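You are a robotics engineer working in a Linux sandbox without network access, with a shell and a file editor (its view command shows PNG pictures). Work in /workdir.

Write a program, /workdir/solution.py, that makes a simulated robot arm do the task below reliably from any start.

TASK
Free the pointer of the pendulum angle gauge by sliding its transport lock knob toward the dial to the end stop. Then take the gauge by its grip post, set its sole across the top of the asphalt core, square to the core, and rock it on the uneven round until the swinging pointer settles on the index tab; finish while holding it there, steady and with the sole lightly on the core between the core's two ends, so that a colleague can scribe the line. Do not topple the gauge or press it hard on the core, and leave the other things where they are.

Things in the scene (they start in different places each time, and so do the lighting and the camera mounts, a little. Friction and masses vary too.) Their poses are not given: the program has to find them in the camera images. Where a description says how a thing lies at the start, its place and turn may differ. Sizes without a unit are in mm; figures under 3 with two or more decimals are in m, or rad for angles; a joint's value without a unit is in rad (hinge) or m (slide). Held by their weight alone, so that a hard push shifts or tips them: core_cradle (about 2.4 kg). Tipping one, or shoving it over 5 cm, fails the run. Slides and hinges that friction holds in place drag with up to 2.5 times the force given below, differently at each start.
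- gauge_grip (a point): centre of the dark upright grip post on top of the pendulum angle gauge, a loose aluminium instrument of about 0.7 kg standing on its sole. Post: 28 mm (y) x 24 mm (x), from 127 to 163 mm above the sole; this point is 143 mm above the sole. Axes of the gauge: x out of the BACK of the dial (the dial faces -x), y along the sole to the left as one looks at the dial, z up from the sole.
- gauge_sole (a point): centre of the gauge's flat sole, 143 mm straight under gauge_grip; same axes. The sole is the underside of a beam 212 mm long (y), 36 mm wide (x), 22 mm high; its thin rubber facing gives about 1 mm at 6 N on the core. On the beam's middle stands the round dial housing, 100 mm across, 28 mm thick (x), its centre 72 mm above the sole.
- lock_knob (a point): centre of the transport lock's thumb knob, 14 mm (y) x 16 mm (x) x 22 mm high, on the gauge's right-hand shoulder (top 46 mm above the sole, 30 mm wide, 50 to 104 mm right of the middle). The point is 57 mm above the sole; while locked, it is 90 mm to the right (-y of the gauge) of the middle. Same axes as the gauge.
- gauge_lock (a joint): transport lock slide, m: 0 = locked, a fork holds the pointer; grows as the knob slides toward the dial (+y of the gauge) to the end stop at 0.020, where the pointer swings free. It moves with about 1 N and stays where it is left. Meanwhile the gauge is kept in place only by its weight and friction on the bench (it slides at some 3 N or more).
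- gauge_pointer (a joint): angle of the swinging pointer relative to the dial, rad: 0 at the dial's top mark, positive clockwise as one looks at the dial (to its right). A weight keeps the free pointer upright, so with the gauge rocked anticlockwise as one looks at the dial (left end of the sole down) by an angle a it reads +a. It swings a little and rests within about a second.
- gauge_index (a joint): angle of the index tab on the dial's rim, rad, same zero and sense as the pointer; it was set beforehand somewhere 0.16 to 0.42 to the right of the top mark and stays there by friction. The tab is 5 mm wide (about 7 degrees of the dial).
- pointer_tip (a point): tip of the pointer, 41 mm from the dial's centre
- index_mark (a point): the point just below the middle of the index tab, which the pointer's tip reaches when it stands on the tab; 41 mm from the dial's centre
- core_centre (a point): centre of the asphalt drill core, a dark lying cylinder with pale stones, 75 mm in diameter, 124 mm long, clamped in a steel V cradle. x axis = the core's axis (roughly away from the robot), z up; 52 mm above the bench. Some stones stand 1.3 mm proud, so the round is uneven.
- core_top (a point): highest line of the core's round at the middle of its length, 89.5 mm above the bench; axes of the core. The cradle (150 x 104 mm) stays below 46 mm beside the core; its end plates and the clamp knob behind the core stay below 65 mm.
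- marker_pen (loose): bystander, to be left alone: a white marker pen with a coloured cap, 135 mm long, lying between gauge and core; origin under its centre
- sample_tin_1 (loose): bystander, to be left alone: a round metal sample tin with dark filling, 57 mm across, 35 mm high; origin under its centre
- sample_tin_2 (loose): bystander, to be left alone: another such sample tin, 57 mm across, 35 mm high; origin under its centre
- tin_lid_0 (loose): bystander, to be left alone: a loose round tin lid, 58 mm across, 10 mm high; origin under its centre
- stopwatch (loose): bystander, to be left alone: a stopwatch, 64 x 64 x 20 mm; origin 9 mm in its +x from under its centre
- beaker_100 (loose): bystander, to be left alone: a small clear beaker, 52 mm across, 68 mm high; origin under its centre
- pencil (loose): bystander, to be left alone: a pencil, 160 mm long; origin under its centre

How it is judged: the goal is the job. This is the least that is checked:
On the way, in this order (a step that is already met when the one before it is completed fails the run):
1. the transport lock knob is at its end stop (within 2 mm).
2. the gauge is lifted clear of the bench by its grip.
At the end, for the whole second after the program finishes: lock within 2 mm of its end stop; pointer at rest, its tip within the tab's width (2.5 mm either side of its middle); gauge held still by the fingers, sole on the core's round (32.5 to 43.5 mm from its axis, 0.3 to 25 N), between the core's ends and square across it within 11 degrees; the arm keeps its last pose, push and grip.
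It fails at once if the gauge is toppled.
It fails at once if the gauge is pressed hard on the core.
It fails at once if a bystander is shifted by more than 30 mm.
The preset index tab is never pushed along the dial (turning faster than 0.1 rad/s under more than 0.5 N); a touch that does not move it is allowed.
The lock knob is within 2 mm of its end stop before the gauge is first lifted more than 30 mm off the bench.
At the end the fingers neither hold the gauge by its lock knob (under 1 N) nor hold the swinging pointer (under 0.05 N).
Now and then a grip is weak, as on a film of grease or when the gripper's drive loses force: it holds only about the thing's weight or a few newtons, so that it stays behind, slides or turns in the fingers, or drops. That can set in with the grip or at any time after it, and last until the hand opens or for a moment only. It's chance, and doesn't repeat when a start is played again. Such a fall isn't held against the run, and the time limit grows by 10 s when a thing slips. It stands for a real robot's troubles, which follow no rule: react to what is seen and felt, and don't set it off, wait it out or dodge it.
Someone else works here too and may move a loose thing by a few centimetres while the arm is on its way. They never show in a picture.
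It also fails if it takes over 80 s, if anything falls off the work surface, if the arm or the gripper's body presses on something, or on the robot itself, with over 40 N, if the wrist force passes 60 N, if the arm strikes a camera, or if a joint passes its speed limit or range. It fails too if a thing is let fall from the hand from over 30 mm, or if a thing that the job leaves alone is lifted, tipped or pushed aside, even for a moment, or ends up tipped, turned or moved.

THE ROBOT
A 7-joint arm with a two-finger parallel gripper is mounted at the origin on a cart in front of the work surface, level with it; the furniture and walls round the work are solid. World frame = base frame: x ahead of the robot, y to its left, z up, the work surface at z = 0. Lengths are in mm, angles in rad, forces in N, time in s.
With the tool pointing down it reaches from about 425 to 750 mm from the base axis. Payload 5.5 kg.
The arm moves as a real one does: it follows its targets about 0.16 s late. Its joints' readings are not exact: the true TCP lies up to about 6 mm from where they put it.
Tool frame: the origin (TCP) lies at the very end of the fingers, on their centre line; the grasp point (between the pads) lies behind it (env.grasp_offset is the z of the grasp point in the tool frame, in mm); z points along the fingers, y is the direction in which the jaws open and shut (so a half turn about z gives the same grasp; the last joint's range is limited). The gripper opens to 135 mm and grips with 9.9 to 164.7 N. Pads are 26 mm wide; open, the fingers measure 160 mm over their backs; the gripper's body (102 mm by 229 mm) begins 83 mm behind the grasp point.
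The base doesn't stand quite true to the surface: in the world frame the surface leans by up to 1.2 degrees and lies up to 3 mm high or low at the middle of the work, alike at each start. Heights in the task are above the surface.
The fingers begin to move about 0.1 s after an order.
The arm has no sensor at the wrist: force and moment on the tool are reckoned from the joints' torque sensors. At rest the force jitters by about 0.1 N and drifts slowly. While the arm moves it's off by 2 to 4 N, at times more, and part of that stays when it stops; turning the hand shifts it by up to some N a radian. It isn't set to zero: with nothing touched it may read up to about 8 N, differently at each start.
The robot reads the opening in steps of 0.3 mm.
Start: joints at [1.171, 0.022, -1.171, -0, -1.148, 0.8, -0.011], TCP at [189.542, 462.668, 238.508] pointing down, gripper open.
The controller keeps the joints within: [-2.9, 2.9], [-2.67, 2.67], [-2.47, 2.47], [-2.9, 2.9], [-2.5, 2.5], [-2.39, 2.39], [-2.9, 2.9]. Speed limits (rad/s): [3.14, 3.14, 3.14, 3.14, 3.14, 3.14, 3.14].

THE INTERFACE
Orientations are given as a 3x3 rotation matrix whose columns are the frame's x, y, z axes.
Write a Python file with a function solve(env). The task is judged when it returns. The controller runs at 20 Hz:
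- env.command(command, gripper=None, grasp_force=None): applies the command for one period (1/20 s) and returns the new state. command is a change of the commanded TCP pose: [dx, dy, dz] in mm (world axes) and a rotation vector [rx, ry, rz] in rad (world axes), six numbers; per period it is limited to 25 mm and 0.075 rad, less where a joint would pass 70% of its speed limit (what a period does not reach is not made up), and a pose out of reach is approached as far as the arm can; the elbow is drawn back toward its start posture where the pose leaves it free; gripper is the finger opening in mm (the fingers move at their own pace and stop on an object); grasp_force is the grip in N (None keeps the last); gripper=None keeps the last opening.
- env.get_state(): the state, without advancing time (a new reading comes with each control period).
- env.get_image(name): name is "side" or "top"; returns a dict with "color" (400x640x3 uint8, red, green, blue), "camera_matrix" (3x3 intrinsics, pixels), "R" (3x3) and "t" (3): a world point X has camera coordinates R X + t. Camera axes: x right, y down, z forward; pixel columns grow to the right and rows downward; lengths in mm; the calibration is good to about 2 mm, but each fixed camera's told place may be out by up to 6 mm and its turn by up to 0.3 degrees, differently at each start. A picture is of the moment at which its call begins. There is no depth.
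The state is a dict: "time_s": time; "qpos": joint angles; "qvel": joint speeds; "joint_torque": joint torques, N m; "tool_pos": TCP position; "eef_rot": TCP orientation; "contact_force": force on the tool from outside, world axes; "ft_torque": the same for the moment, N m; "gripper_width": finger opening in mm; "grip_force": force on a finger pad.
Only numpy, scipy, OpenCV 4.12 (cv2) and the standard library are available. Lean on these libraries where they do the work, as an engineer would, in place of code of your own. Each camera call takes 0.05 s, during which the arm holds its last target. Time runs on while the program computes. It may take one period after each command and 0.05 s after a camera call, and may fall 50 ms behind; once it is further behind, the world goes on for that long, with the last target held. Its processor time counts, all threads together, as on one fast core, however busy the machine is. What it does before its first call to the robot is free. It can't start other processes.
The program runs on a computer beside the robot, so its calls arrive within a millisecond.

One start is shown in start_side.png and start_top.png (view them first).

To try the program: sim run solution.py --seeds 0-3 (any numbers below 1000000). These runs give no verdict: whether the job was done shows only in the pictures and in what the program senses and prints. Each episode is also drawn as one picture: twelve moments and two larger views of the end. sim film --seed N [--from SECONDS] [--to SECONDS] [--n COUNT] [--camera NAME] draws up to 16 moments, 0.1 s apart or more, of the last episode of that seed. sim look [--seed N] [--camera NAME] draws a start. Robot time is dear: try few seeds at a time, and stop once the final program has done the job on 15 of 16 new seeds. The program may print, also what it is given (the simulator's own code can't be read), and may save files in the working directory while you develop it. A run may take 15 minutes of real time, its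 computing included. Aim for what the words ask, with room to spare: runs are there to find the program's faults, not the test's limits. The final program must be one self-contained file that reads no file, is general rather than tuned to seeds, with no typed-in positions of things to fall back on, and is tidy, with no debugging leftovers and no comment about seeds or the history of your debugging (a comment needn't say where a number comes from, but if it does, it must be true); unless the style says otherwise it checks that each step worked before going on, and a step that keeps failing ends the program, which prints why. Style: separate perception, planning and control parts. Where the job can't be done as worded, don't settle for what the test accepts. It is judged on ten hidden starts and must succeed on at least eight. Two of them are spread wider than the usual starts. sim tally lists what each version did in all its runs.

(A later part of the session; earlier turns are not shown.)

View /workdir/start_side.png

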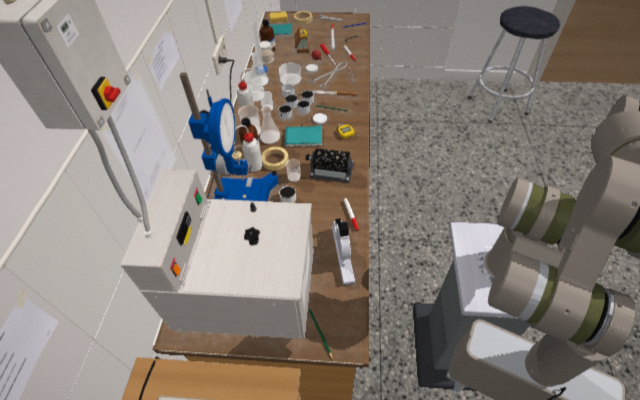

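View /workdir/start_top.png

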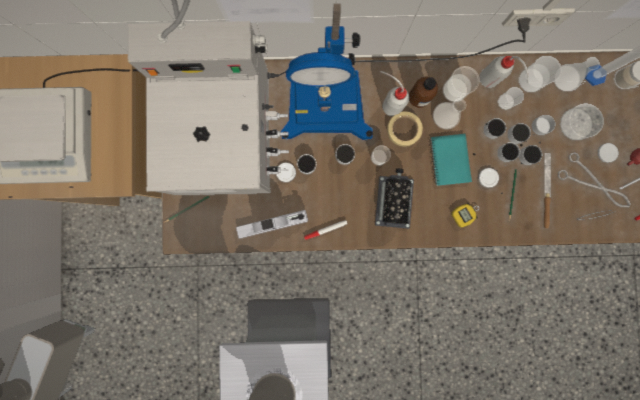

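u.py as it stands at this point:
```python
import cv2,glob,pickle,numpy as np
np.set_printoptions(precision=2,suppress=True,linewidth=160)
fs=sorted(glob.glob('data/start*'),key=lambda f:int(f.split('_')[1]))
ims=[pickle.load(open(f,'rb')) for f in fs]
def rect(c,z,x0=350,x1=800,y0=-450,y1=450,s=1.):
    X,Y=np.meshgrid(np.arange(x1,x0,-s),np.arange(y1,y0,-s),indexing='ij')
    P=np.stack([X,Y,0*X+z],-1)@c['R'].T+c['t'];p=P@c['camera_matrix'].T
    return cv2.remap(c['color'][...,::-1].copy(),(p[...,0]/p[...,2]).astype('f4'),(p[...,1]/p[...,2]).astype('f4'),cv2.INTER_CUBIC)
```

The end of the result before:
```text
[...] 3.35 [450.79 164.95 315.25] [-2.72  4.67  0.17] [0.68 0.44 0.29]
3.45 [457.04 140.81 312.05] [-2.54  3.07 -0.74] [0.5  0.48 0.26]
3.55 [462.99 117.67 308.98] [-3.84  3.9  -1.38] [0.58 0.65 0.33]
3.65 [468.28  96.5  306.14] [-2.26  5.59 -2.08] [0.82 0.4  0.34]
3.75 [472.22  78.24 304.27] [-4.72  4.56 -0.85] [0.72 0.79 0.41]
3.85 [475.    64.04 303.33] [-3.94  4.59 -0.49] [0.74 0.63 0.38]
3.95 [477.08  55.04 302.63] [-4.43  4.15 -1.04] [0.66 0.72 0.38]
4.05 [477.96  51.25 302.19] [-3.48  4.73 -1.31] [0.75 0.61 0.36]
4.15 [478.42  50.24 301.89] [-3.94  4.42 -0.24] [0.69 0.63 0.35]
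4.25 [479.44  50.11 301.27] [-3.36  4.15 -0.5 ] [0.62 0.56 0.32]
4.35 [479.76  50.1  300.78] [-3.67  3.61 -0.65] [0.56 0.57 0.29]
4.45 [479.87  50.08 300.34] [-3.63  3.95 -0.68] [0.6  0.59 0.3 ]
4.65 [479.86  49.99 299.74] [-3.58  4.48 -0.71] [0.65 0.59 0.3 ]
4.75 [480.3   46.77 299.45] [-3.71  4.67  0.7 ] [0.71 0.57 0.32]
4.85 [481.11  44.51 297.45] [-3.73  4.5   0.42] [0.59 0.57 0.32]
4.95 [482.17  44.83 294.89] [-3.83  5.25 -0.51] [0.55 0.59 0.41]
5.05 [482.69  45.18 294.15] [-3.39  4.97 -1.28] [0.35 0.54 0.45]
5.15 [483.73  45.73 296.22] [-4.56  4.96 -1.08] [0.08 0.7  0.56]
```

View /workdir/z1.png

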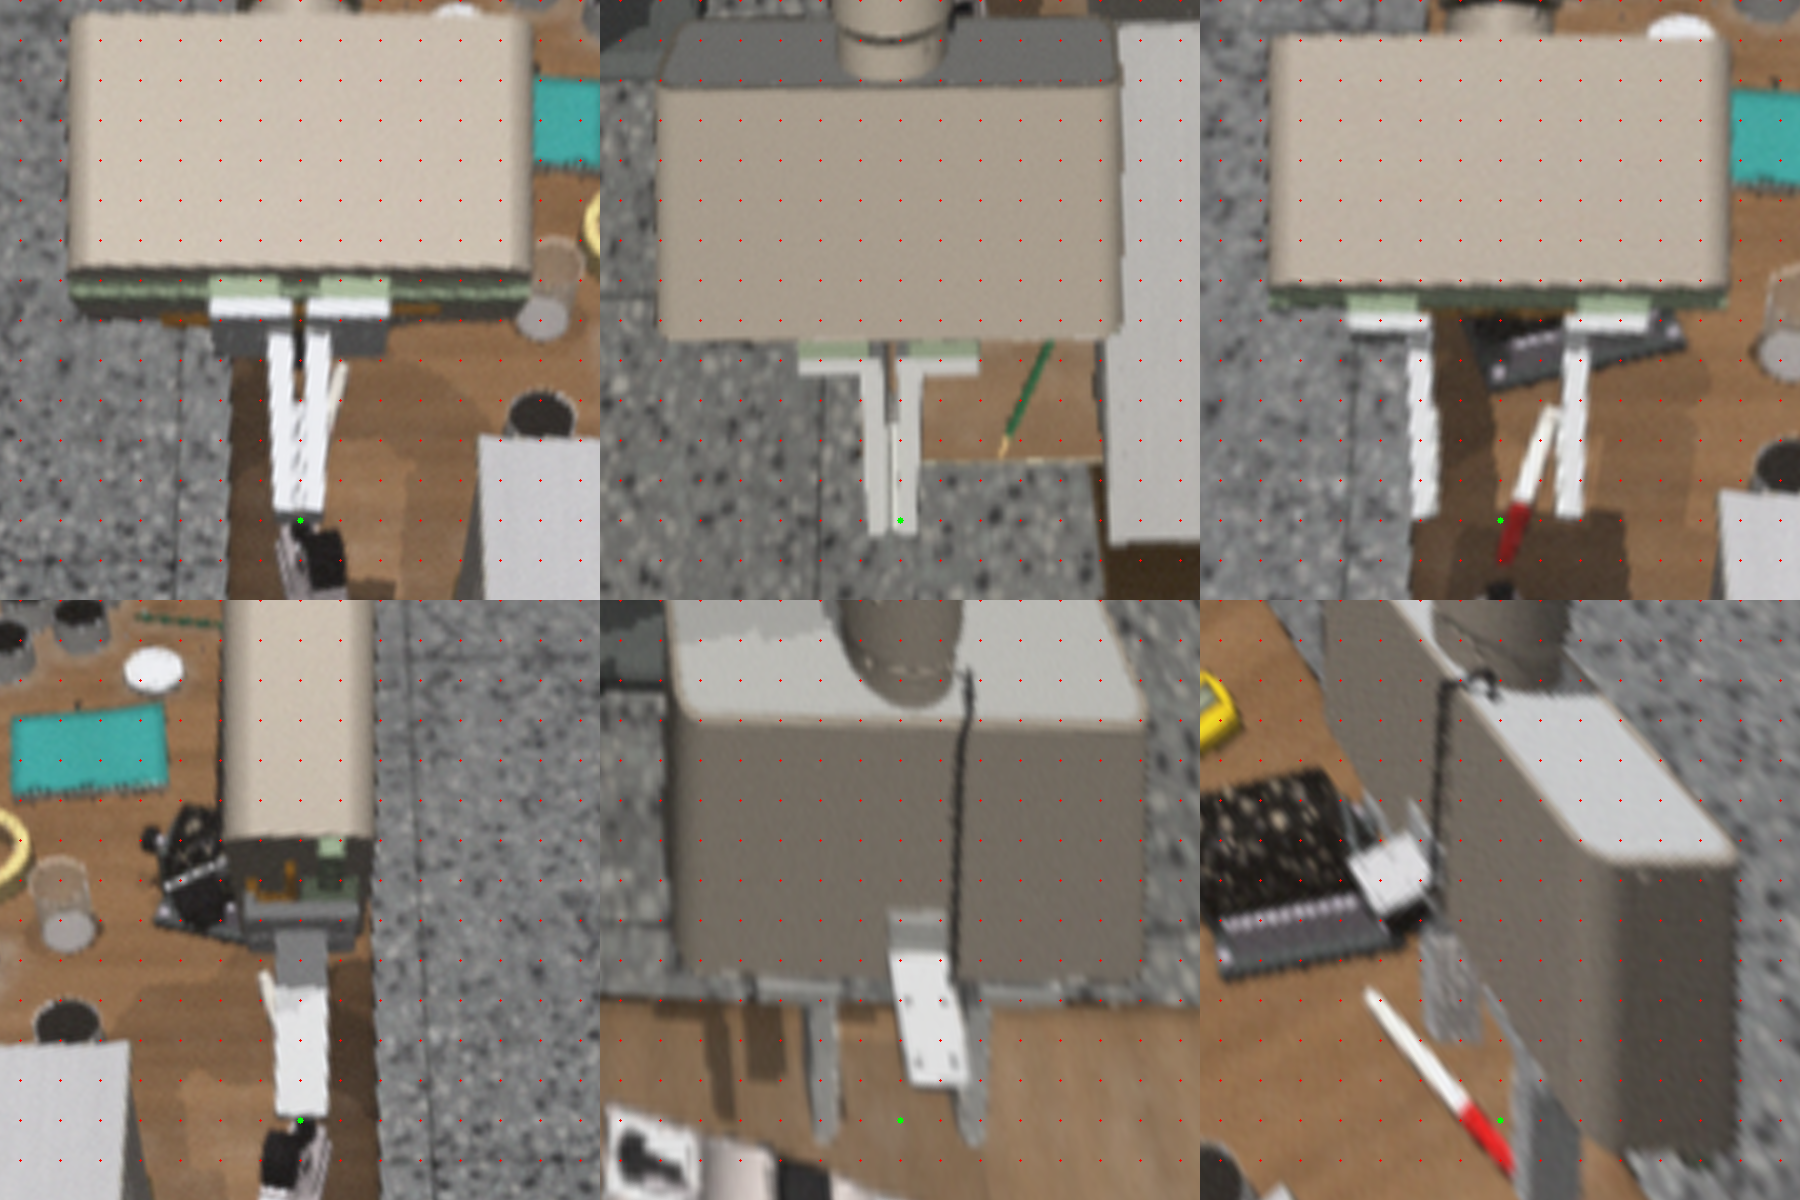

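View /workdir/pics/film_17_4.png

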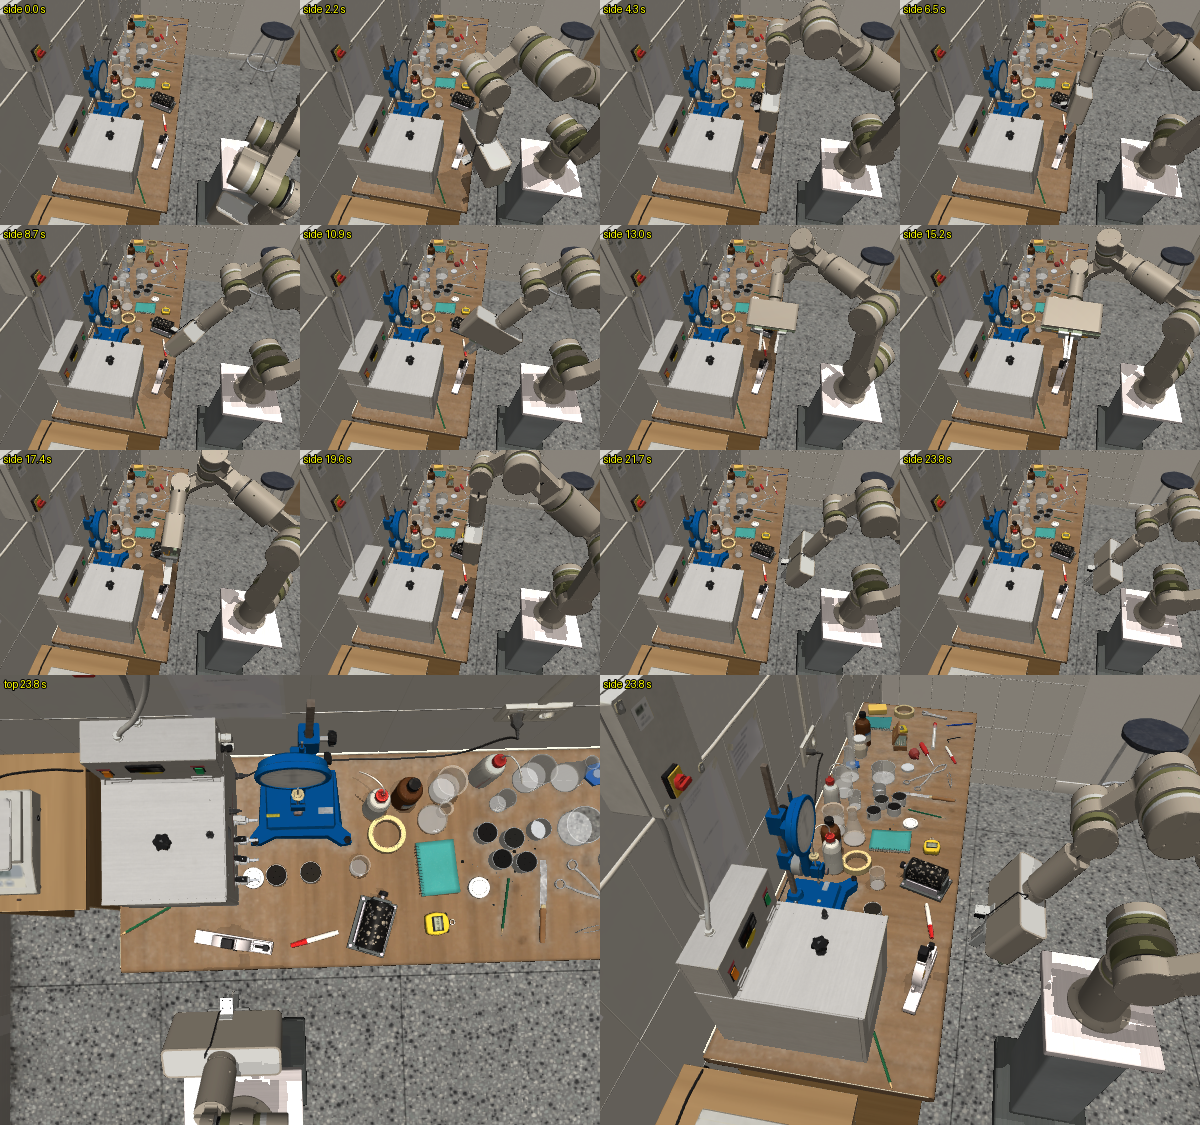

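```bash
cd /workdir; cat > perc.py <<'E'
import cv2
import numpy as np
from scipy.spatial.transform import Rotation

cv2.setNumThreads(1)


class Failure(Exception):
    """A step that cannot be completed."""


# ---------------------------------------------------------------- geometry

def pose(xyz=(0, 0, 0), yaw=0.0, pitch=0.0, roll=0.0):
    """4x4 transform: turn about z, then the new y, then the new x."""
    T = np.eye(4)
    T[:3, :3] = Rotation.from_euler("ZYX", [yaw, pitch, roll]).as_matrix()
    T[:3, 3] = xyz
    return T


def apply(T, points):
    return np.asarray(points, float) @ T[:3, :3].T + T[:3, 3]


def yaw_of(T):
    return np.arctan2(-T[0, 1], T[1, 1])


class Prism:
    """Convex solid: a counter-clockwise (y, z) outline drawn out along x.

    Each face is given its own colour when fitted, unless the solid is plain."""

    def __init__(self, x0, x1, outline, plain=False):
        outline = np.asarray(outline, float)
        n = len(outline)
        self.vertices = np.vstack([np.c_[np.full(n, x), outline] for x in (x0, x1)])
        self.faces = [np.arange(n), np.arange(n, 2 * n)]
        self.faces += [np.array([i, (i + 1) % n, n + (i + 1) % n, n + i]) for i in range(n)]
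        edge = np.roll(outline, -1, 0) - outline
        self.normals = np.vstack([[-1, 0, 0], [1, 0, 0], np.c_[np.zeros(n), edge[:, 1], -edge[:, 0]]])
        self.anchors = self.vertices[[f[0] for f in self.faces]]
        self.plain = plain


def box(x0, x1, y0, y1, z0, z1, plain=False):
    return Prism(x0, x1, [(y0, z0), (y1, z0), (y1, z1), (y0, z1)], plain)


def cylinder(x0, x1, z, radius, sides=20, plain=False):
    a = np.arange(sides) * 2 * np.pi / sides
    return Prism(x0, x1, np.c_[radius * np.cos(a), z + radius * np.sin(a)], plain)


# Shapes are lists of (solid, pose), in the order in which they cover each other from above.
BEAM = box(-18, 18, -106, 106, 0, 22)
SHOULDER = box(-15, 15, -104, -45, 22, 46)
SLOT = box(-3, 3, -96, -63, 46, 46.2, plain=True)
KNOB = box(-8, 8, -97, -83, 46, 68, plain=True)
HOUSING = cylinder(-14, 14, 72, 50.3)
POST = box(-12, 12, -14, 14, 123, 163, plain=True)
CRADLE = [box(-75, 75, -52, 52, 0, 10), box(-60, 60, -43, 43, 10, 40)]
CORE = cylinder(-62, 62, 52, 38, plain=True)
FINGER = box(-13, 13, -6.25, 6.25, -85, 0)
HAND_BULK = [box(-40, 40, -118, 118, -235, -102), box(-80, 0, -25, 25, -145, -95),
             box(-45, 45, -45, 45, -480, -230)]


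def gauge_shape(T, travel):
    return [(BEAM, T), (SHOULDER, T), (SLOT, T), (KNOB, T @ pose((0, travel, 0))), (HOUSING, T), (POST, T)]


def core_shape(T):
    return [(part, T) for part in CRADLE + [CORE]]


def finger_shape(T, opening):
    return [(FINGER, T @ pose((0, side * (opening / 2 + 6.25), 0))) for side in (-1, 1)]


def hand_bulk(T, opening):
    carriers = box(-35, 35, -opening / 2 - 48, opening / 2 + 48, -105, -80)
    return [(part, T) for part in HAND_BULK + [carriers]]


# -------------------------------------------------------------- perception

SUBPIXELS = 4
LENS_BLUR = 0.6


class View:
    """One picture with its calibration; shift is a correction of the latter in pixels."""

    def __init__(self, shot, shift=(0, 0)):
        self.image = shot["color"].astype(np.float32)
        self.K = np.array(shot["camera_matrix"], float)
        self.K[:2, 2] += shift
        self.R, self.t = np.asarray(shot["R"]), np.asarray(shot["t"])
        self.centre = -self.R.T @ self.t

    def project(self, points):
        p = (points @ self.R.T + self.t) @ self.K.T
        return p[..., :2] / p[..., 2:]

    def sample(self, points):
        """Colours at a 2-D array of world points."""
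        uv = self.project(points).astype(np.float32)
        return cv2.remap(self.image, uv, None, cv2.INTER_LINEAR, borderMode=cv2.BORDER_REPLICATE)

    def window(self, shape, margin=7):
        uv = np.vstack([self.project(apply(T, solid.vertices)) for solid, T in shape])
        low = np.maximum(np.floor(uv.min(0)) - margin, 0)
        high = np.minimum(np.ceil(uv.max(0)) + margin, self.image.shape[1::-1])
        return low.astype(int), np.maximum(high, low + 1).astype(int)

    def labels(self, shape, window):
        """Supersampled picture of the face numbers of a shape (0 = background), and their count."""
        low, high = window
        canvas = np.zeros((high - low)[::-1] * SUBPIXELS, np.uint8)
        first = 1
        for solid, T in shape:
            uv = (self.project(apply(T, solid.vertices)) - low + 0.5) * SUBPIXELS - 0.5
            uv = np.round(uv * 16).astype(np.int32)
            eye = (self.centre - T[:3, 3]) @ T[:3, :3]
            for i in np.flatnonzero(((eye - solid.anchors) * solid.normals).sum(1) > 0):
                cv2.fillConvexPoly(canvas, uv[solid.faces[i]], first + (0 if solid.plain else int(i)), shift=4)
            first += 1 if solid.plain else len(solid.faces)
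        return canvas, first

    def covers(self, shape, window):
        return shrink((self.labels(shape, window)[0] > 0).astype(np.float32))


def shrink(fine):
    coarse = cv2.resize(fine, None, fx=1 / SUBPIXELS, fy=1 / SUBPIXELS, interpolation=cv2.INTER_AREA)
    return cv2.GaussianBlur(coarse, (5, 5), LENS_BLUR)


class Likeness:
    """Compares a drawn shape with a picture. Face colours and background come from the picture."""

    def __init__(self, view, shape, hidden_by):
        self.view, self.window = view, view.window(shape)
        low, high = self.window
        self.seen = view.image[low[1]:high[1], low[0]:high[0]]
        h, w = self.seen.shape[:2]
        labels, count = view.labels(shape, self.window)
        pixel = (np.arange(h * SUBPIXELS) // SUBPIXELS * w)[:, None] + np.arange(w * SUBPIXELS) // SUBPIXELS
        share = np.bincount((pixel * count + labels).ravel(), minlength=h * w * count)
        share = share.reshape(h, w, count).astype(np.float32) / SUBPIXELS ** 2
        share = cv2.GaussianBlur(share, (5, 5), LENS_BLUR)
        cover = 1 - share[..., 0]
        free = view.covers(hidden_by, self.window) < 0.05
        outside = ((cover < 0.02) & free).astype(np.float32)
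        self.background = (cv2.GaussianBlur(self.seen * outside[..., None], (0, 0), 2.0)
                           / (cv2.GaussianBlur(outside, (0, 0), 2.0)[..., None] + 1e-9))
        self.used = (cv2.dilate(cover, np.ones((3, 3))) > 0.02) & free
        self.visible = (cover * free).sum() / max(cover.sum(), 1e-6)
        A = share[self.used][:, 1:]
        b = (self.seen - share[..., :1] * self.background)[self.used]
        plain = A.T @ self.seen[self.used] / (A.sum(0)[:, None] + 1e-6)
        colours = np.linalg.solve(A.T @ A + 0.5 * np.eye(count - 1), A.T @ b + 0.5 * plain)
        self.palette = np.zeros((256, 1, 4), np.float32)
        self.palette[0, 0, 3] = 1
        self.palette[1:count, 0, :3] = np.clip(colours, 0, 255)

    def residual(self, shape):
        labels = self.view.labels(shape, self.window)[0]
        drawn = shrink(cv2.LUT(cv2.merge([labels] * 4), self.palette))
        return (drawn[..., :3] + drawn[..., 3:] * self.background - self.seen)[self.used].ravel()


def fit_shape(views, shape_of, start, steps, hidden_by=(), rounds=8):
    """Robust Gauss-Newton fit of shape_of(parameters) to the pictures.

    steps are the parameters' difference steps, each worth about a millimetre; 0 holds one fixed.
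    Returns the parameters and the share of the pictures' contrast that the shape explains."""
    p, steps = np.array(start, float), np.asarray(steps, float)
    nudges = np.diag(steps)[steps > 0]
    for _ in range(rounds):
        shape = shape_of(p)
        matches = [Likeness(view, shape, hidden_by) for view in views]

        def residual(q):
            shape = shape_of(q)
            return np.concatenate([m.residual(shape) for m in matches])

        r = residual(p)
        J = np.stack([(residual(p + d) - residual(p - d)) / 2 for d in nudges], 1)
        weighted = J.T / (1 + (r / 35) ** 2)
        move = np.clip(-1.4 * np.linalg.solve(weighted @ J + 200 * np.eye(len(nudges)), weighted @ r), -4, 4)
        p += move @ nudges
        if np.abs(move).max() < 0.1:
            break
    contrast = np.concatenate([(m.seen - m.seen[m.used].mean(0))[m.used].ravel() for m in matches])
    return p, 1 - r @ r / max(contrast @ contrast, 1e-6)


CELL = 3.0
WORK_AREA = (330, 830, -620, 480)


def plan_view(view, height, area):
    """The picture laid flat on a level plane; rows run along x, columns along y."""
    x, y = np.meshgrid(np.arange(area[0], area[1], CELL), np.arange(area[2], area[3], CELL), indexing="ij")
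    return view.sample(np.dstack([x, y, np.full_like(x, height)]))


def woodiness(image):
    """About 1 on the brown bench, lit or shaded, and 0 on grey, white and black things."""
    red, blue = image[..., 0], image[..., 2]
    return np.clip(((red - blue) / (red + blue + 20) - 0.08) / 0.1, 0, 1)


def find_block(inner, outer, area, size, yaws, rim=12):
    """Place and yaw of the rectangle that is best filled by one map and framed by another."""
    reach = int((np.hypot(*size) / 2 + rim) / CELL) + 1
    x, y = np.mgrid[-reach:reach + 1, -reach:reach + 1] * CELL
    best = (-np.inf,)
    for yaw in yaws:
        c, s = np.cos(yaw), np.sin(yaw)
        out = np.maximum(np.abs(c * x + s * y) - size[0] / 2, np.abs(c * y - s * x) - size[1] / 2)
        fill, frame = (out < 0).astype(np.float32), ((out > 2) & (out < rim)).astype(np.float32)
        score = (cv2.filter2D(inner, -1, fill / fill.sum(), borderType=cv2.BORDER_CONSTANT)
                 * cv2.filter2D(outer, -1, frame / frame.sum(), borderType=cv2.BORDER_CONSTANT))
        _, top, _, (col, row) = cv2.minMaxLoc(score)
        best = max(best, (top, area[0] + row * CELL, area[2] + col * CELL, yaw))
    return best


def search_gauge(top, area, yaws):
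    """The beam is a bar of bright metal on the brown bench."""
    plan = plan_view(top, 25, area)
    wood = woodiness(plan)
    bench = np.median(plan[wood > 0.9], axis=0)
    bright = np.clip((plan[..., 2] / bench[2] - 1.2) / 0.8, 0, 1) * (1 - wood)
    return find_block(0.4 * (1 - wood) + 0.6 * bright, 0.5 * wood + 0.5 * (1 - bright), area, (36, 212), yaws)


def search_core(top, area, yaws):
    """Core and cradle are a dark grey block on the brown bench."""
    plan = plan_view(top, 20, area)
    wood = woodiness(plan)
    bench = np.median(plan[wood > 0.9], axis=0)
    dark = np.clip((1.0 - plan.max(2) / bench[0]) / 0.3, 0, 1)
    return find_block((1 - wood) * (0.3 + 0.7 * dark), wood, area, (150, 104), yaws)
E
cat > t1.py <<'E'
from u import *
from perc import *
import time
def overlay(v,shape,z=5,size=(110,80)):
    uv=np.vstack([v.project(apply(T,s.vertices)) for s,T in shape]);c=(uv.min(0)+uv.max(0))/2
    lo=np.round(c-np.array(size)/2).astype(int)
    im=cv2.warpAffine(v.image[...,::-1].astype('u1'),np.array([[z,0,-lo[0]*z+(z-1)/2],[0,z,-lo[1]*z+(z-1)/2]],float),(size[0]*z,size[1]*z),flags=cv2.INTER_CUBIC)
    L=v.labels(shape,(lo,lo+size))[0];L=cv2.resize(L,im.shape[1::-1],interpolation=cv2.INTER_NEAREST)
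    e=(L!=np.roll(L,1,0))|(L!=np.roll(L,1,1)); im[e]=(im[e]*.4+np.array([0,255,0])*.6)
    return im
if __name__=='__main__':
  o=[];o2=[]
  for d in ims:
    top,side=View(d['top']),View(d['side']);t=time.process_time()
    g=search_gauge(top,WORK_AREA,np.radians(np.arange(-60,61,4)));c=search_core(top,WORK_AREA,np.radians(np.arange(-60,61,5)))
    t1=time.process_time()
    G=lambda p:gauge_shape(pose(p[:3],p[3]),p[4]);C=lambda p:core_shape(pose(p[:3],p[3]))
    pt,qt=fit_shape([top],G,[g[1],g[2],0,g[3],0],[1,1,0,.012,1],rounds=12);t2=time.process_time()
    ps,qs=fit_shape([side],G,pt,[1,1,0,.012,0],rounds=15)
    ct,qc=fit_shape([top],C,[c[1],c[2],0,c[3]],[1,1,0,.015],rounds=12)
    cs,qd=fit_shape([side],C,ct,[1,1,0,.015],rounds=15)
    print('%.2f %.2f'%(t1-t,t2-t1),np.array(g),pt,(ps-pt)[[0,1,3]]*[1,1,57],'%.2f %.2f'%(qt,qs),'|',np.array(c),ct,(cs-ct)[[0,1,3]]*[1,1,57],'%.2f %.2f'%(qc,qd))
    o.append(np.hstack([overlay(top,G(pt),4,(100,90)),overlay(side,G(ps),4,(50,90))]));o2.append(np.hstack([overlay(top,C(ct),4,(60,70)),overlay(side,C(cs),4,(60,70))]))
  cv2.imwrite('z1.png',np.vstack([np.hstack(o[i*3:i*3+3]) for i in range(4)]))
  cv2.imwrite('z2.png',np.vstack([np.hstack(o2[i*4:i*4+4]) for i in range(4)]))
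E
OPENBLAS_NUM_THREADS=1 python3 t1.py
```

View /workdir/z1.png

View /workdir/z2.png

```text
0.42 0.12 [  0.75 534.    37.    -0.35] [533.42  36.36   0.    -0.32  -0.95] [-7.78  7.99  0.74] 0.87 0.86 | [   0.83  543.   -278.      0.  ] [ 542.12 -280.1     0.      0.  ] [-6.64  9.3   0.86] 0.68 0.75
0.45 0.03 [  0.77 504.   160.     0.  ] [503.06 161.92   0.     0.02   0.8 ] [ 3.07 -4.88 -0.27] 0.86 0.76 | [   0.83  603.   -305.     -0.17] [ 601.6  -304.76    0.     -0.18] [ 2.72 -9.63  0.31] 0.64 0.74
0.51 0.05 [  0.66 549.    58.    -0.14] [550.39  56.39   0.    -0.1   -2.84] [1.66 7.4  0.2 ] 0.83 0.92 | [   0.83  564.   -371.     -0.35] [ 561.13 -375.35    0.     -0.37] [ 5.37 15.79  0.4 ] 0.61 0.75
0.41 0.03 [  0.79 528.   -32.     0.  ] [527.61 -30.94   0.     0.03  -1.03] [ 1.16  4.55 -0.22] 0.72 0.81 | [   0.78  576.   -302.     -0.35] [ 576.11 -301.27    0.     -0.31] [ 0.49  1.03 -0.09] 0.68 0.74
0.48 0.06 [  0.74 498.   139.    -0.07] [497.41 138.05   0.    -0.03   0.33] [-0.32  3.41 -0.07] 0.81 0.78 | [   0.85  528.   -335.     -0.35] [ 526.9  -334.36    0.     -0.38] [1.59 0.15 0.71] 0.60 0.70
0.40 0.02 [  0.8  492.    16.    -0.21] [493.21  16.39   0.    -0.19   0.42] [4.58 1.65 0.86] 0.93 0.88 | [   0.84  525.   -359.     -0.35] [ 523.91 -359.15    0.     -0.31] [7.58 0.91 0.73] 0.68 0.73
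0.41 0.05 [  0.78 489.   -89.    -0.35] [490.94 -86.11   0.    -0.35  -1.53] [1.26 8.44 0.29] 0.94 0.86 | [   0.78  519.   -350.     -0.17] [ 515.78 -350.83    0.     -0.21] [ 1.45  6.51 -0.53] 0.64 0.69
0.40 0.04 [  0.72 468.   142.     0.  ] [470.05 141.47   0.     0.03   1.77] [-1.36  6.11  0.01] 0.84 0.76 | [   0.83  567.   -377.      0.09] [ 567.57 -380.06    0.      0.06] [-0.84  2.22  0.52] 0.64 0.63
0.40 0.02 [  0.81 480.   100.     0.07] [480.84  99.37   0.     0.07  -0.78] [-1.49 -4.41 -0.33] 0.81 0.85 | [   0.8   531.   -383.     -0.17] [ 531.27 -385.74    0.     -0.19] [ -1.42 -11.16   0.13] 0.64 0.69
0.40 0.02 [  0.8  489.   -44.    -0.07] [488.28 -42.63   0.    -0.08  -0.89] [-5.85  7.2   0.94] 0.89 0.87 | [   0.85  582.   -359.      0.09] [ 582.35 -361.25    0.      0.1 ] [-4.97 12.67  1.12] 0.60 0.66
0.40 0.02 [  0.81 519.    10.    -0.35] [518.84   9.66   0.    -0.35   0.02] [-1.13  7.53  0.75] 0.90 0.80 | [   0.79  510.   -350.      0.  ] [ 511.7  -349.94    0.      0.06] [-0.87  6.33  0.55] 0.61 0.72
0.40 0.03 [  0.72 507.    64.     0.07] [508.4   64.67   0.     0.08  -0.93] [-4.97  6.99  8.36] 0.86 0.63 | [   0.77  522.   -410.     -0.35] [ 523.98 -412.79    0.     -0.38] [15.59 -1.72  0.08] 0.64 0.79
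0.41 0.03 [  0.82 486.   169.    -0.07] [485.36 170.56   0.    -0.06   0.19] [-1.85  0.48  0.33] 0.91 0.88 | [   0.83  531.   -383.     -0.35] [ 531.77 -383.7     0.     -0.34] [ 2.16 -4.17  0.62] 0.63 0.66
0.42 0.03 [  0.74 504.    91.     0.14] [505.97  91.94   0.     0.13   1.2 ] [-7.85  0.08  1.38] 0.83 0.75 | [   0.79  531.   -344.      0.  ] [ 530.75 -345.5     0.      0.01] [-8.92 -3.93  0.72] 0.65 0.67
0.40 0.02 [  0.78 453.   -59.     0.  ] [453.29 -58.89   0.     0.03  -0.96] [ 6.78 -4.71 -0.24] 0.85 0.80 | [   0.87  507.   -347.      0.  ] [ 506.26 -346.49    0.     -0.01] [ 6.16 -5.68  0.02] 0.54 0.67
0.41 0.07 [  0.79 528.    46.    -0.28] [528.46  46.97   0.    -0.29  -0.02] [-2.56  3.16  0.38] 0.91 0.79 | [   0.75  525.   -293.     -0.17] [ 523.64 -292.17    0.     -0.21] [-3.39  1.27  0.3 ] 0.61 0.65
```

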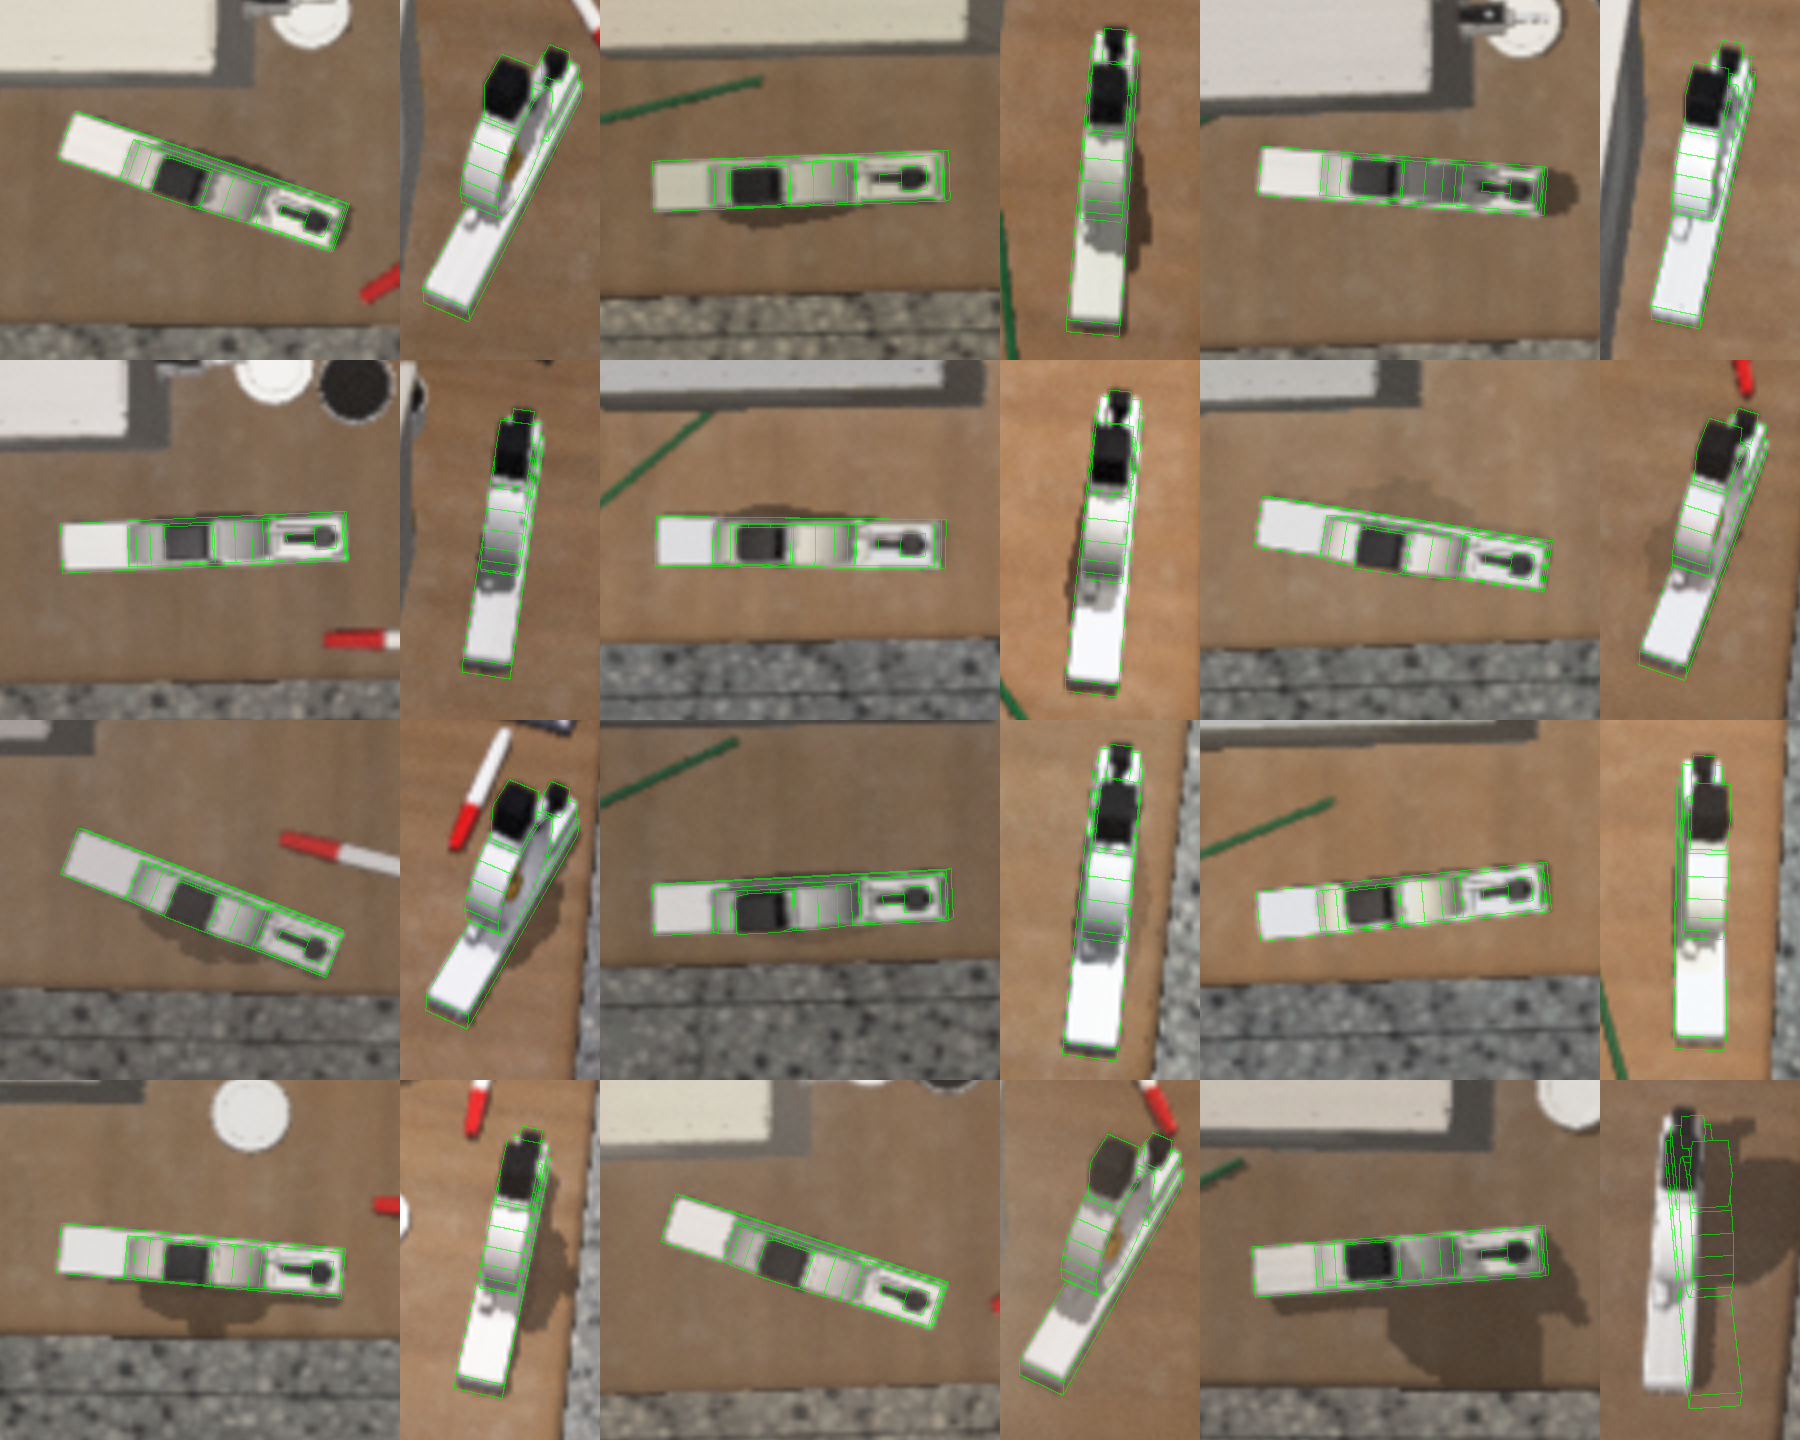

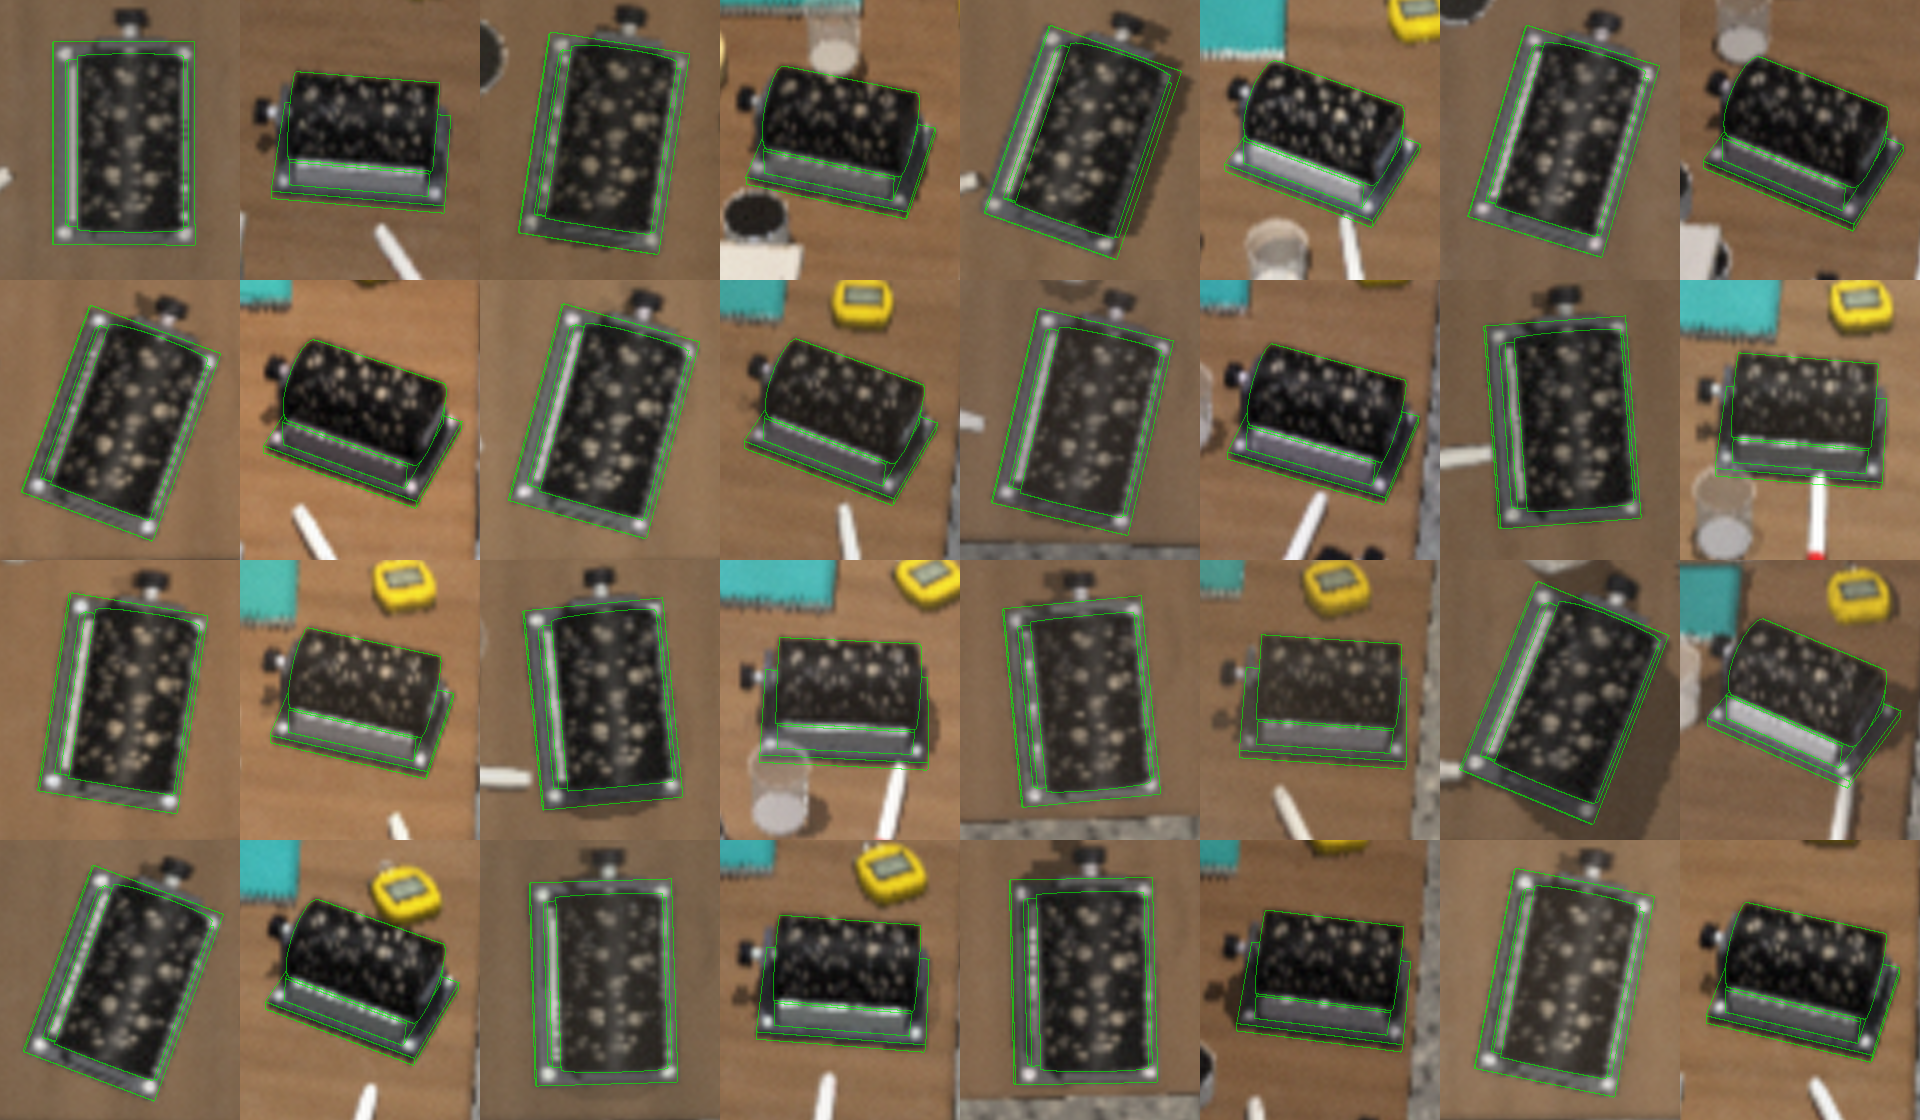

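```bash
cd /workdir; python3 - <<'E'
s=open('perc.py').read()
s=s.replace("FINGER = box(-13, 13, -6.25, 6.25, -85, 0)","FINGER = box(-13, 13, -6.25, 6.25, -85, 0)\nCLOSED_TIP = box(-13, 13, -12.8, 12.8, -70, 0)")
s+='''

def align(view, evidence, shape, hidden_by=(), reach=8):
    """Whole-pixel shift that lays a shape's outline best on a map of where the thing may be."""
    low, high = view.window(shape, 3)
    cover = view.covers(shape, (low, high))
    free = view.covers(hidden_by, (low, high)) < 0.05
    template = ((cover - cover[free].mean()) * free).astype(np.float32)
    padded = cv2.copyMakeBorder(evidence.astype(np.float32), *[reach] * 4, cv2.BORDER_CONSTANT)
    score = cv2.matchTemplate(padded[low[1]:high[1] + 2 * reach, low[0]:high[0] + 2 * reach], template, cv2.TM_CCORR)
    return np.array(cv2.minMaxLoc(score)[3], float) - reach


def fingertip_shift(shot, empty, tool):
    """Pixels by which a camera sees the closed fingertips away from where the arm reports them."""
    view = View(shot)
    hidden_by = hand_bulk(tool, 0) + [(box(-22, 22, -22, 22, -90, -60), tool)]
    changed = np.clip(np.abs(view.image - empty["color"]).max(2) / 25, 0, 1)
    shift = align(view, changed * (1 - woodiness(view.image)), [(CLOSED_TIP, tool)], hidden_by)
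    view = View(shot, shift)
    across = view.R[:2]
    p, quality = fit_shape([view], lambda p: [(CLOSED_TIP, pose(p @ across) @ tool)], [0, 0], [1, 1], hidden_by, 12)
    tip = tool[:3, 3]
    return shift + view.project(tip + p @ across) - view.project(tip), quality
'''
open('perc.py','w').write(s)
E
cat > ctl.py <<'E'

# ----------------------------------------------------------------- control

PERIOD = 0.05


def twist(T0, T1):
    """Translation and rotation vector, in world axes, that take T0 to T1."""
    return np.r_[T1[:3, 3] - T0[:3, 3], Rotation.from_matrix(T1[:3, :3] @ T0[:3, :3].T).as_rotvec()]


def moved(T, step):
    out = T.copy()
    out[:3, 3] += step[:3]
    out[:3, :3] = Rotation.from_rotvec(step[3:]).as_matrix() @ T[:3, :3]
    return out


class Arm:
    def __init__(self, env):
        self.env = env
        self.state = env.get_state()
        self.target = self.tool

    @property
    def tool(self):
        T = np.eye(4)
        T[:3, :3], T[:3, 3] = self.state["eef_rot"], self.state["tool_pos"]
        return T

    def step(self, change=np.zeros(6), opening=None, grip=None):
        self.state = self.env.command(change, opening, grip)
        self.target = moved(self.target, change)

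    def wait(self, seconds):
        for _ in range(round(seconds / PERIOD)):
            self.step()

    def move(self, goal, speed=250, turn=0.8):
        change = twist(self.target, goal)
        seconds = 1.5 * max(np.linalg.norm(change[:3]) / speed, np.linalg.norm(change[3:]) / turn) + 0.25
        u = np.linspace(0, 1, int(seconds / PERIOD) + 1)
        for share in np.diff(u * u * (3 - 2 * u)):
            self.step(change * share)
E
cat > dev.py <<'E'
import pickle, os, numpy as np
np.set_printoptions(precision=2,suppress=True,linewidth=170)
class Rec:
    def __init__(s,env): s.e=env; s.log=[]; s.pics=[]; s.grasp_offset=env.grasp_offset
    def command(s,*a,**k): r=s.e.command(*a,**k); s.log.append(r); return r
    def get_state(s): return s.e.get_state()
    def get_image(s,n):
        st=s.e.get_state(); r=s.e.get_image(n); s.pics.append((n,st,r)); return r
_solve=solve
def solve(env):
    r=Rec(env)
    try: _solve(r)
    finally:
        name='data/run_%d.pkl'%os.getpid(); print(name); pickle.dump((r.log,r.pics),open(name,'wb'))
E
cat > ex2.py <<'E'
DOWN=np.diag([-1.,1,-1,1]); rad=np.radians
def solve(env):
    arm=Arm(env); shots=lambda:{n:env.get_image(n) for n in ('top','side')}
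    e=shots(); top=View(e['top'])
    G=lambda p:gauge_shape(pose(p[:3],p[3]),p[4])
    g=search_gauge(top,WORK_AREA,rad(np.arange(-60,61,5)))
    g,q=fit_shape([top],G,[g[1],g[2],0,g[3],0],[1,1,0,.012,1],rounds=12); print(g,q)
    arm.step(opening=0)
    arm.move(pose((440,250,270),.3,-.3)@DOWN,350)
    y=g[1]-170
    arm.move(pose((520,y,240),0,-rad(45))@DOWN,350)
    arm.move(pose((520,y,130),0,-rad(45))@DOWN); arm.wait(.8)
    s=shots(); sh={}
    for n in s:
        sh[n],q=fingertip_shift(s[n],e[n],arm.tool); print(n,sh[n],q)
    def look(g,op=0):
        s=shots(); v=[View(s[n],sh[n]) for n in s]; hid=hand_bulk(arm.tool,op)+finger_shape(arm.tool,op)
        g,q=fit_shape(v[:1],G,g,[1,1,0,.012,0],hid,12)
        g,q=fit_shape(v,G,g,[1,1,1,.012,1],hid,12); print(arm.state['time_s'],g,q); return g
    g=look(g)
    K=lambda g,y,z:pose(g[:3],g[3])@pose((4,y,z))@pose(roll=rad(5))@pose(pitch=-rad(35))@DOWN
    arm.move(K(g,-117,110)); arm.wait(.5); g=look(g)
    arm.move(K(g,-117,61),100); arm.wait(.5); look(g)
    arm.move(K(g,-87,61),25); arm.wait(.5); look(g)
    arm.move(K(g,-117,61),100); arm.wait(.3); g=look(g)
    arm.move(K(g,-117,200)); 
    P=lambda g,z:pose(g[:3],g[3])@pose((0,0,z),0,-rad(30))@DOWN@pose((0,0,11.5))
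    arm.step(opening=64)
    arm.move(P(g,205)); arm.wait(.4); g=look(g,64)
    arm.move(P(g,146),100); arm.wait(.5); g=look(g,64)
    arm.step(opening=0,grip=60); arm.wait(1.0); look(g,28); print(arm.state)
    H=np.linalg.inv(pose(g[:3],g[3]))@P(g,146)
    arm.move(pose((g[0],g[1],110),g[3])@H,150); arm.wait(.5); shots(); print(arm.state)
    for T in [pose((500,-100,110),rad(-90),rad(15)),pose((500,-100,110),rad(-90),rad(30)),pose((500,-100,110),rad(-90),rad(30),-.3),pose((460,100,330),rad(-90),rad(35))]:
        arm.move(T@H); arm.wait(1.5); shots();shots(); print(arm.state['qpos'],arm.state['contact_force'])
E
cat perc.py ctl.py ex2.py dev.py > r.py; sim run r.py --seeds 4
```

```text
seed 4: ran (35.44 s, 1.04 s of it while the program computed)
  peaks (forces smoothed over 0.04 s; joint_speed as a share of its limit): {'wrist_N': 15.58, 'joint_speed': 0.46}
  printed:
    [493.25  16.38   0.    -0.19   0.31] 0.9271494
    top [-0.25  3.23] 0.9167143
    side [1.01 0.43] 0.7990233
    5.975 [501.76  15.73  -3.88  -0.18  -0.11] 0.8873553
    7.5 [501.86  15.75  -3.84  -0.18  -0.85] 0.88591444
    9.05 [501.8   15.77  -4.18  -0.18  -0.73] 0.88493407
    11.7 [502.65  17.8  -11.4   -0.19  -2.55] 0.7673075
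    12.9167 [503.26  22.06  -8.4   -0.19  -3.09] 0.77651477
    15.6583 [504.49  30.89  -7.99  -0.19   6.18] 0.8314755
    17.5667 [504.39  30.65  -7.86  -0.19   6.6 ] 0.8594185
    18.7167 [504.68  27.62  -6.42  -0.19   6.44] 0.8599349
    {'time_s': 18.7167, 'qpos': array([ 0.3 , -0.61, -2.04, -0.26, -1.13,  0.11,  0.52]), 'qvel': array([ 0., -0., -0., -0.,  0.,  0., -0.]), 'joint_torque': array([  6.67, -24.36,  27.7 , -12.83,  12.6 ,  -0.05,   1.09]), 'tool_pos': array([512.68,  30.61, 129.67]), 'eef_rot': array([[-0.85,  0.19,  0.5 ],
           [ 0.16,  0.98, -0.09],
           [-0.51,  0.  , -0.86]]), 'contact_force': array([-7.62,  3.72,  3.66]), 'ft_torque': array([0.65, 1.63, 0.42]), 'grip_force': 96.27351077569074, 'gripper_width': 27.648}
    {'time_s': 20.8917, 'qpos': array([ 0.3 , -0.59, -1.78, -0.24, -1.18,  0.3 ,  0.46]), 'qvel': array([ 0., -0.,  0., -0.,  0., -0.,  0.]), 'joint_torque': array([-14.44,   9.72,  64.77,   0.13,   4.  ,   0.62,  -0.57]), 'tool_pos': array([510.07,  29.79, 246.4 ]), 'eef_rot': array([[-0.85,  0.19,  0.49],
           [ 0.17,  0.98, -0.1 ],
           [-0.5 , -0.  , -0.87]]), 'contact_force': array([-2.89,  5.88, -9.76]), 'ft_torque': array([1.03, 2.33, 0.73]), 'grip_force': 93.903243642402, 'gripper_width': 27.648}
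    [-0.01  0.02 -1.22 -0.28 -1.13  0.76  1.47] [ 0.83  6.05 -8.84]
    [-0.34  0.1  -1.13 -0.   -1.1   0.81  1.23] [ 0.79  6.67 -8.75]
    [-0.24  0.52 -0.7  -0.1  -0.95  1.21  1.14] [ 1.6   6.47 -9.5 ]
    [-0.08  0.1  -0.68  0.12 -1.09  1.28  1.57] [ 1.77  5.25 -7.91]
    data/run_1234.pkl
seed 4 drawn, picture: /workdir/pics/film_18_4.png
1 run
```

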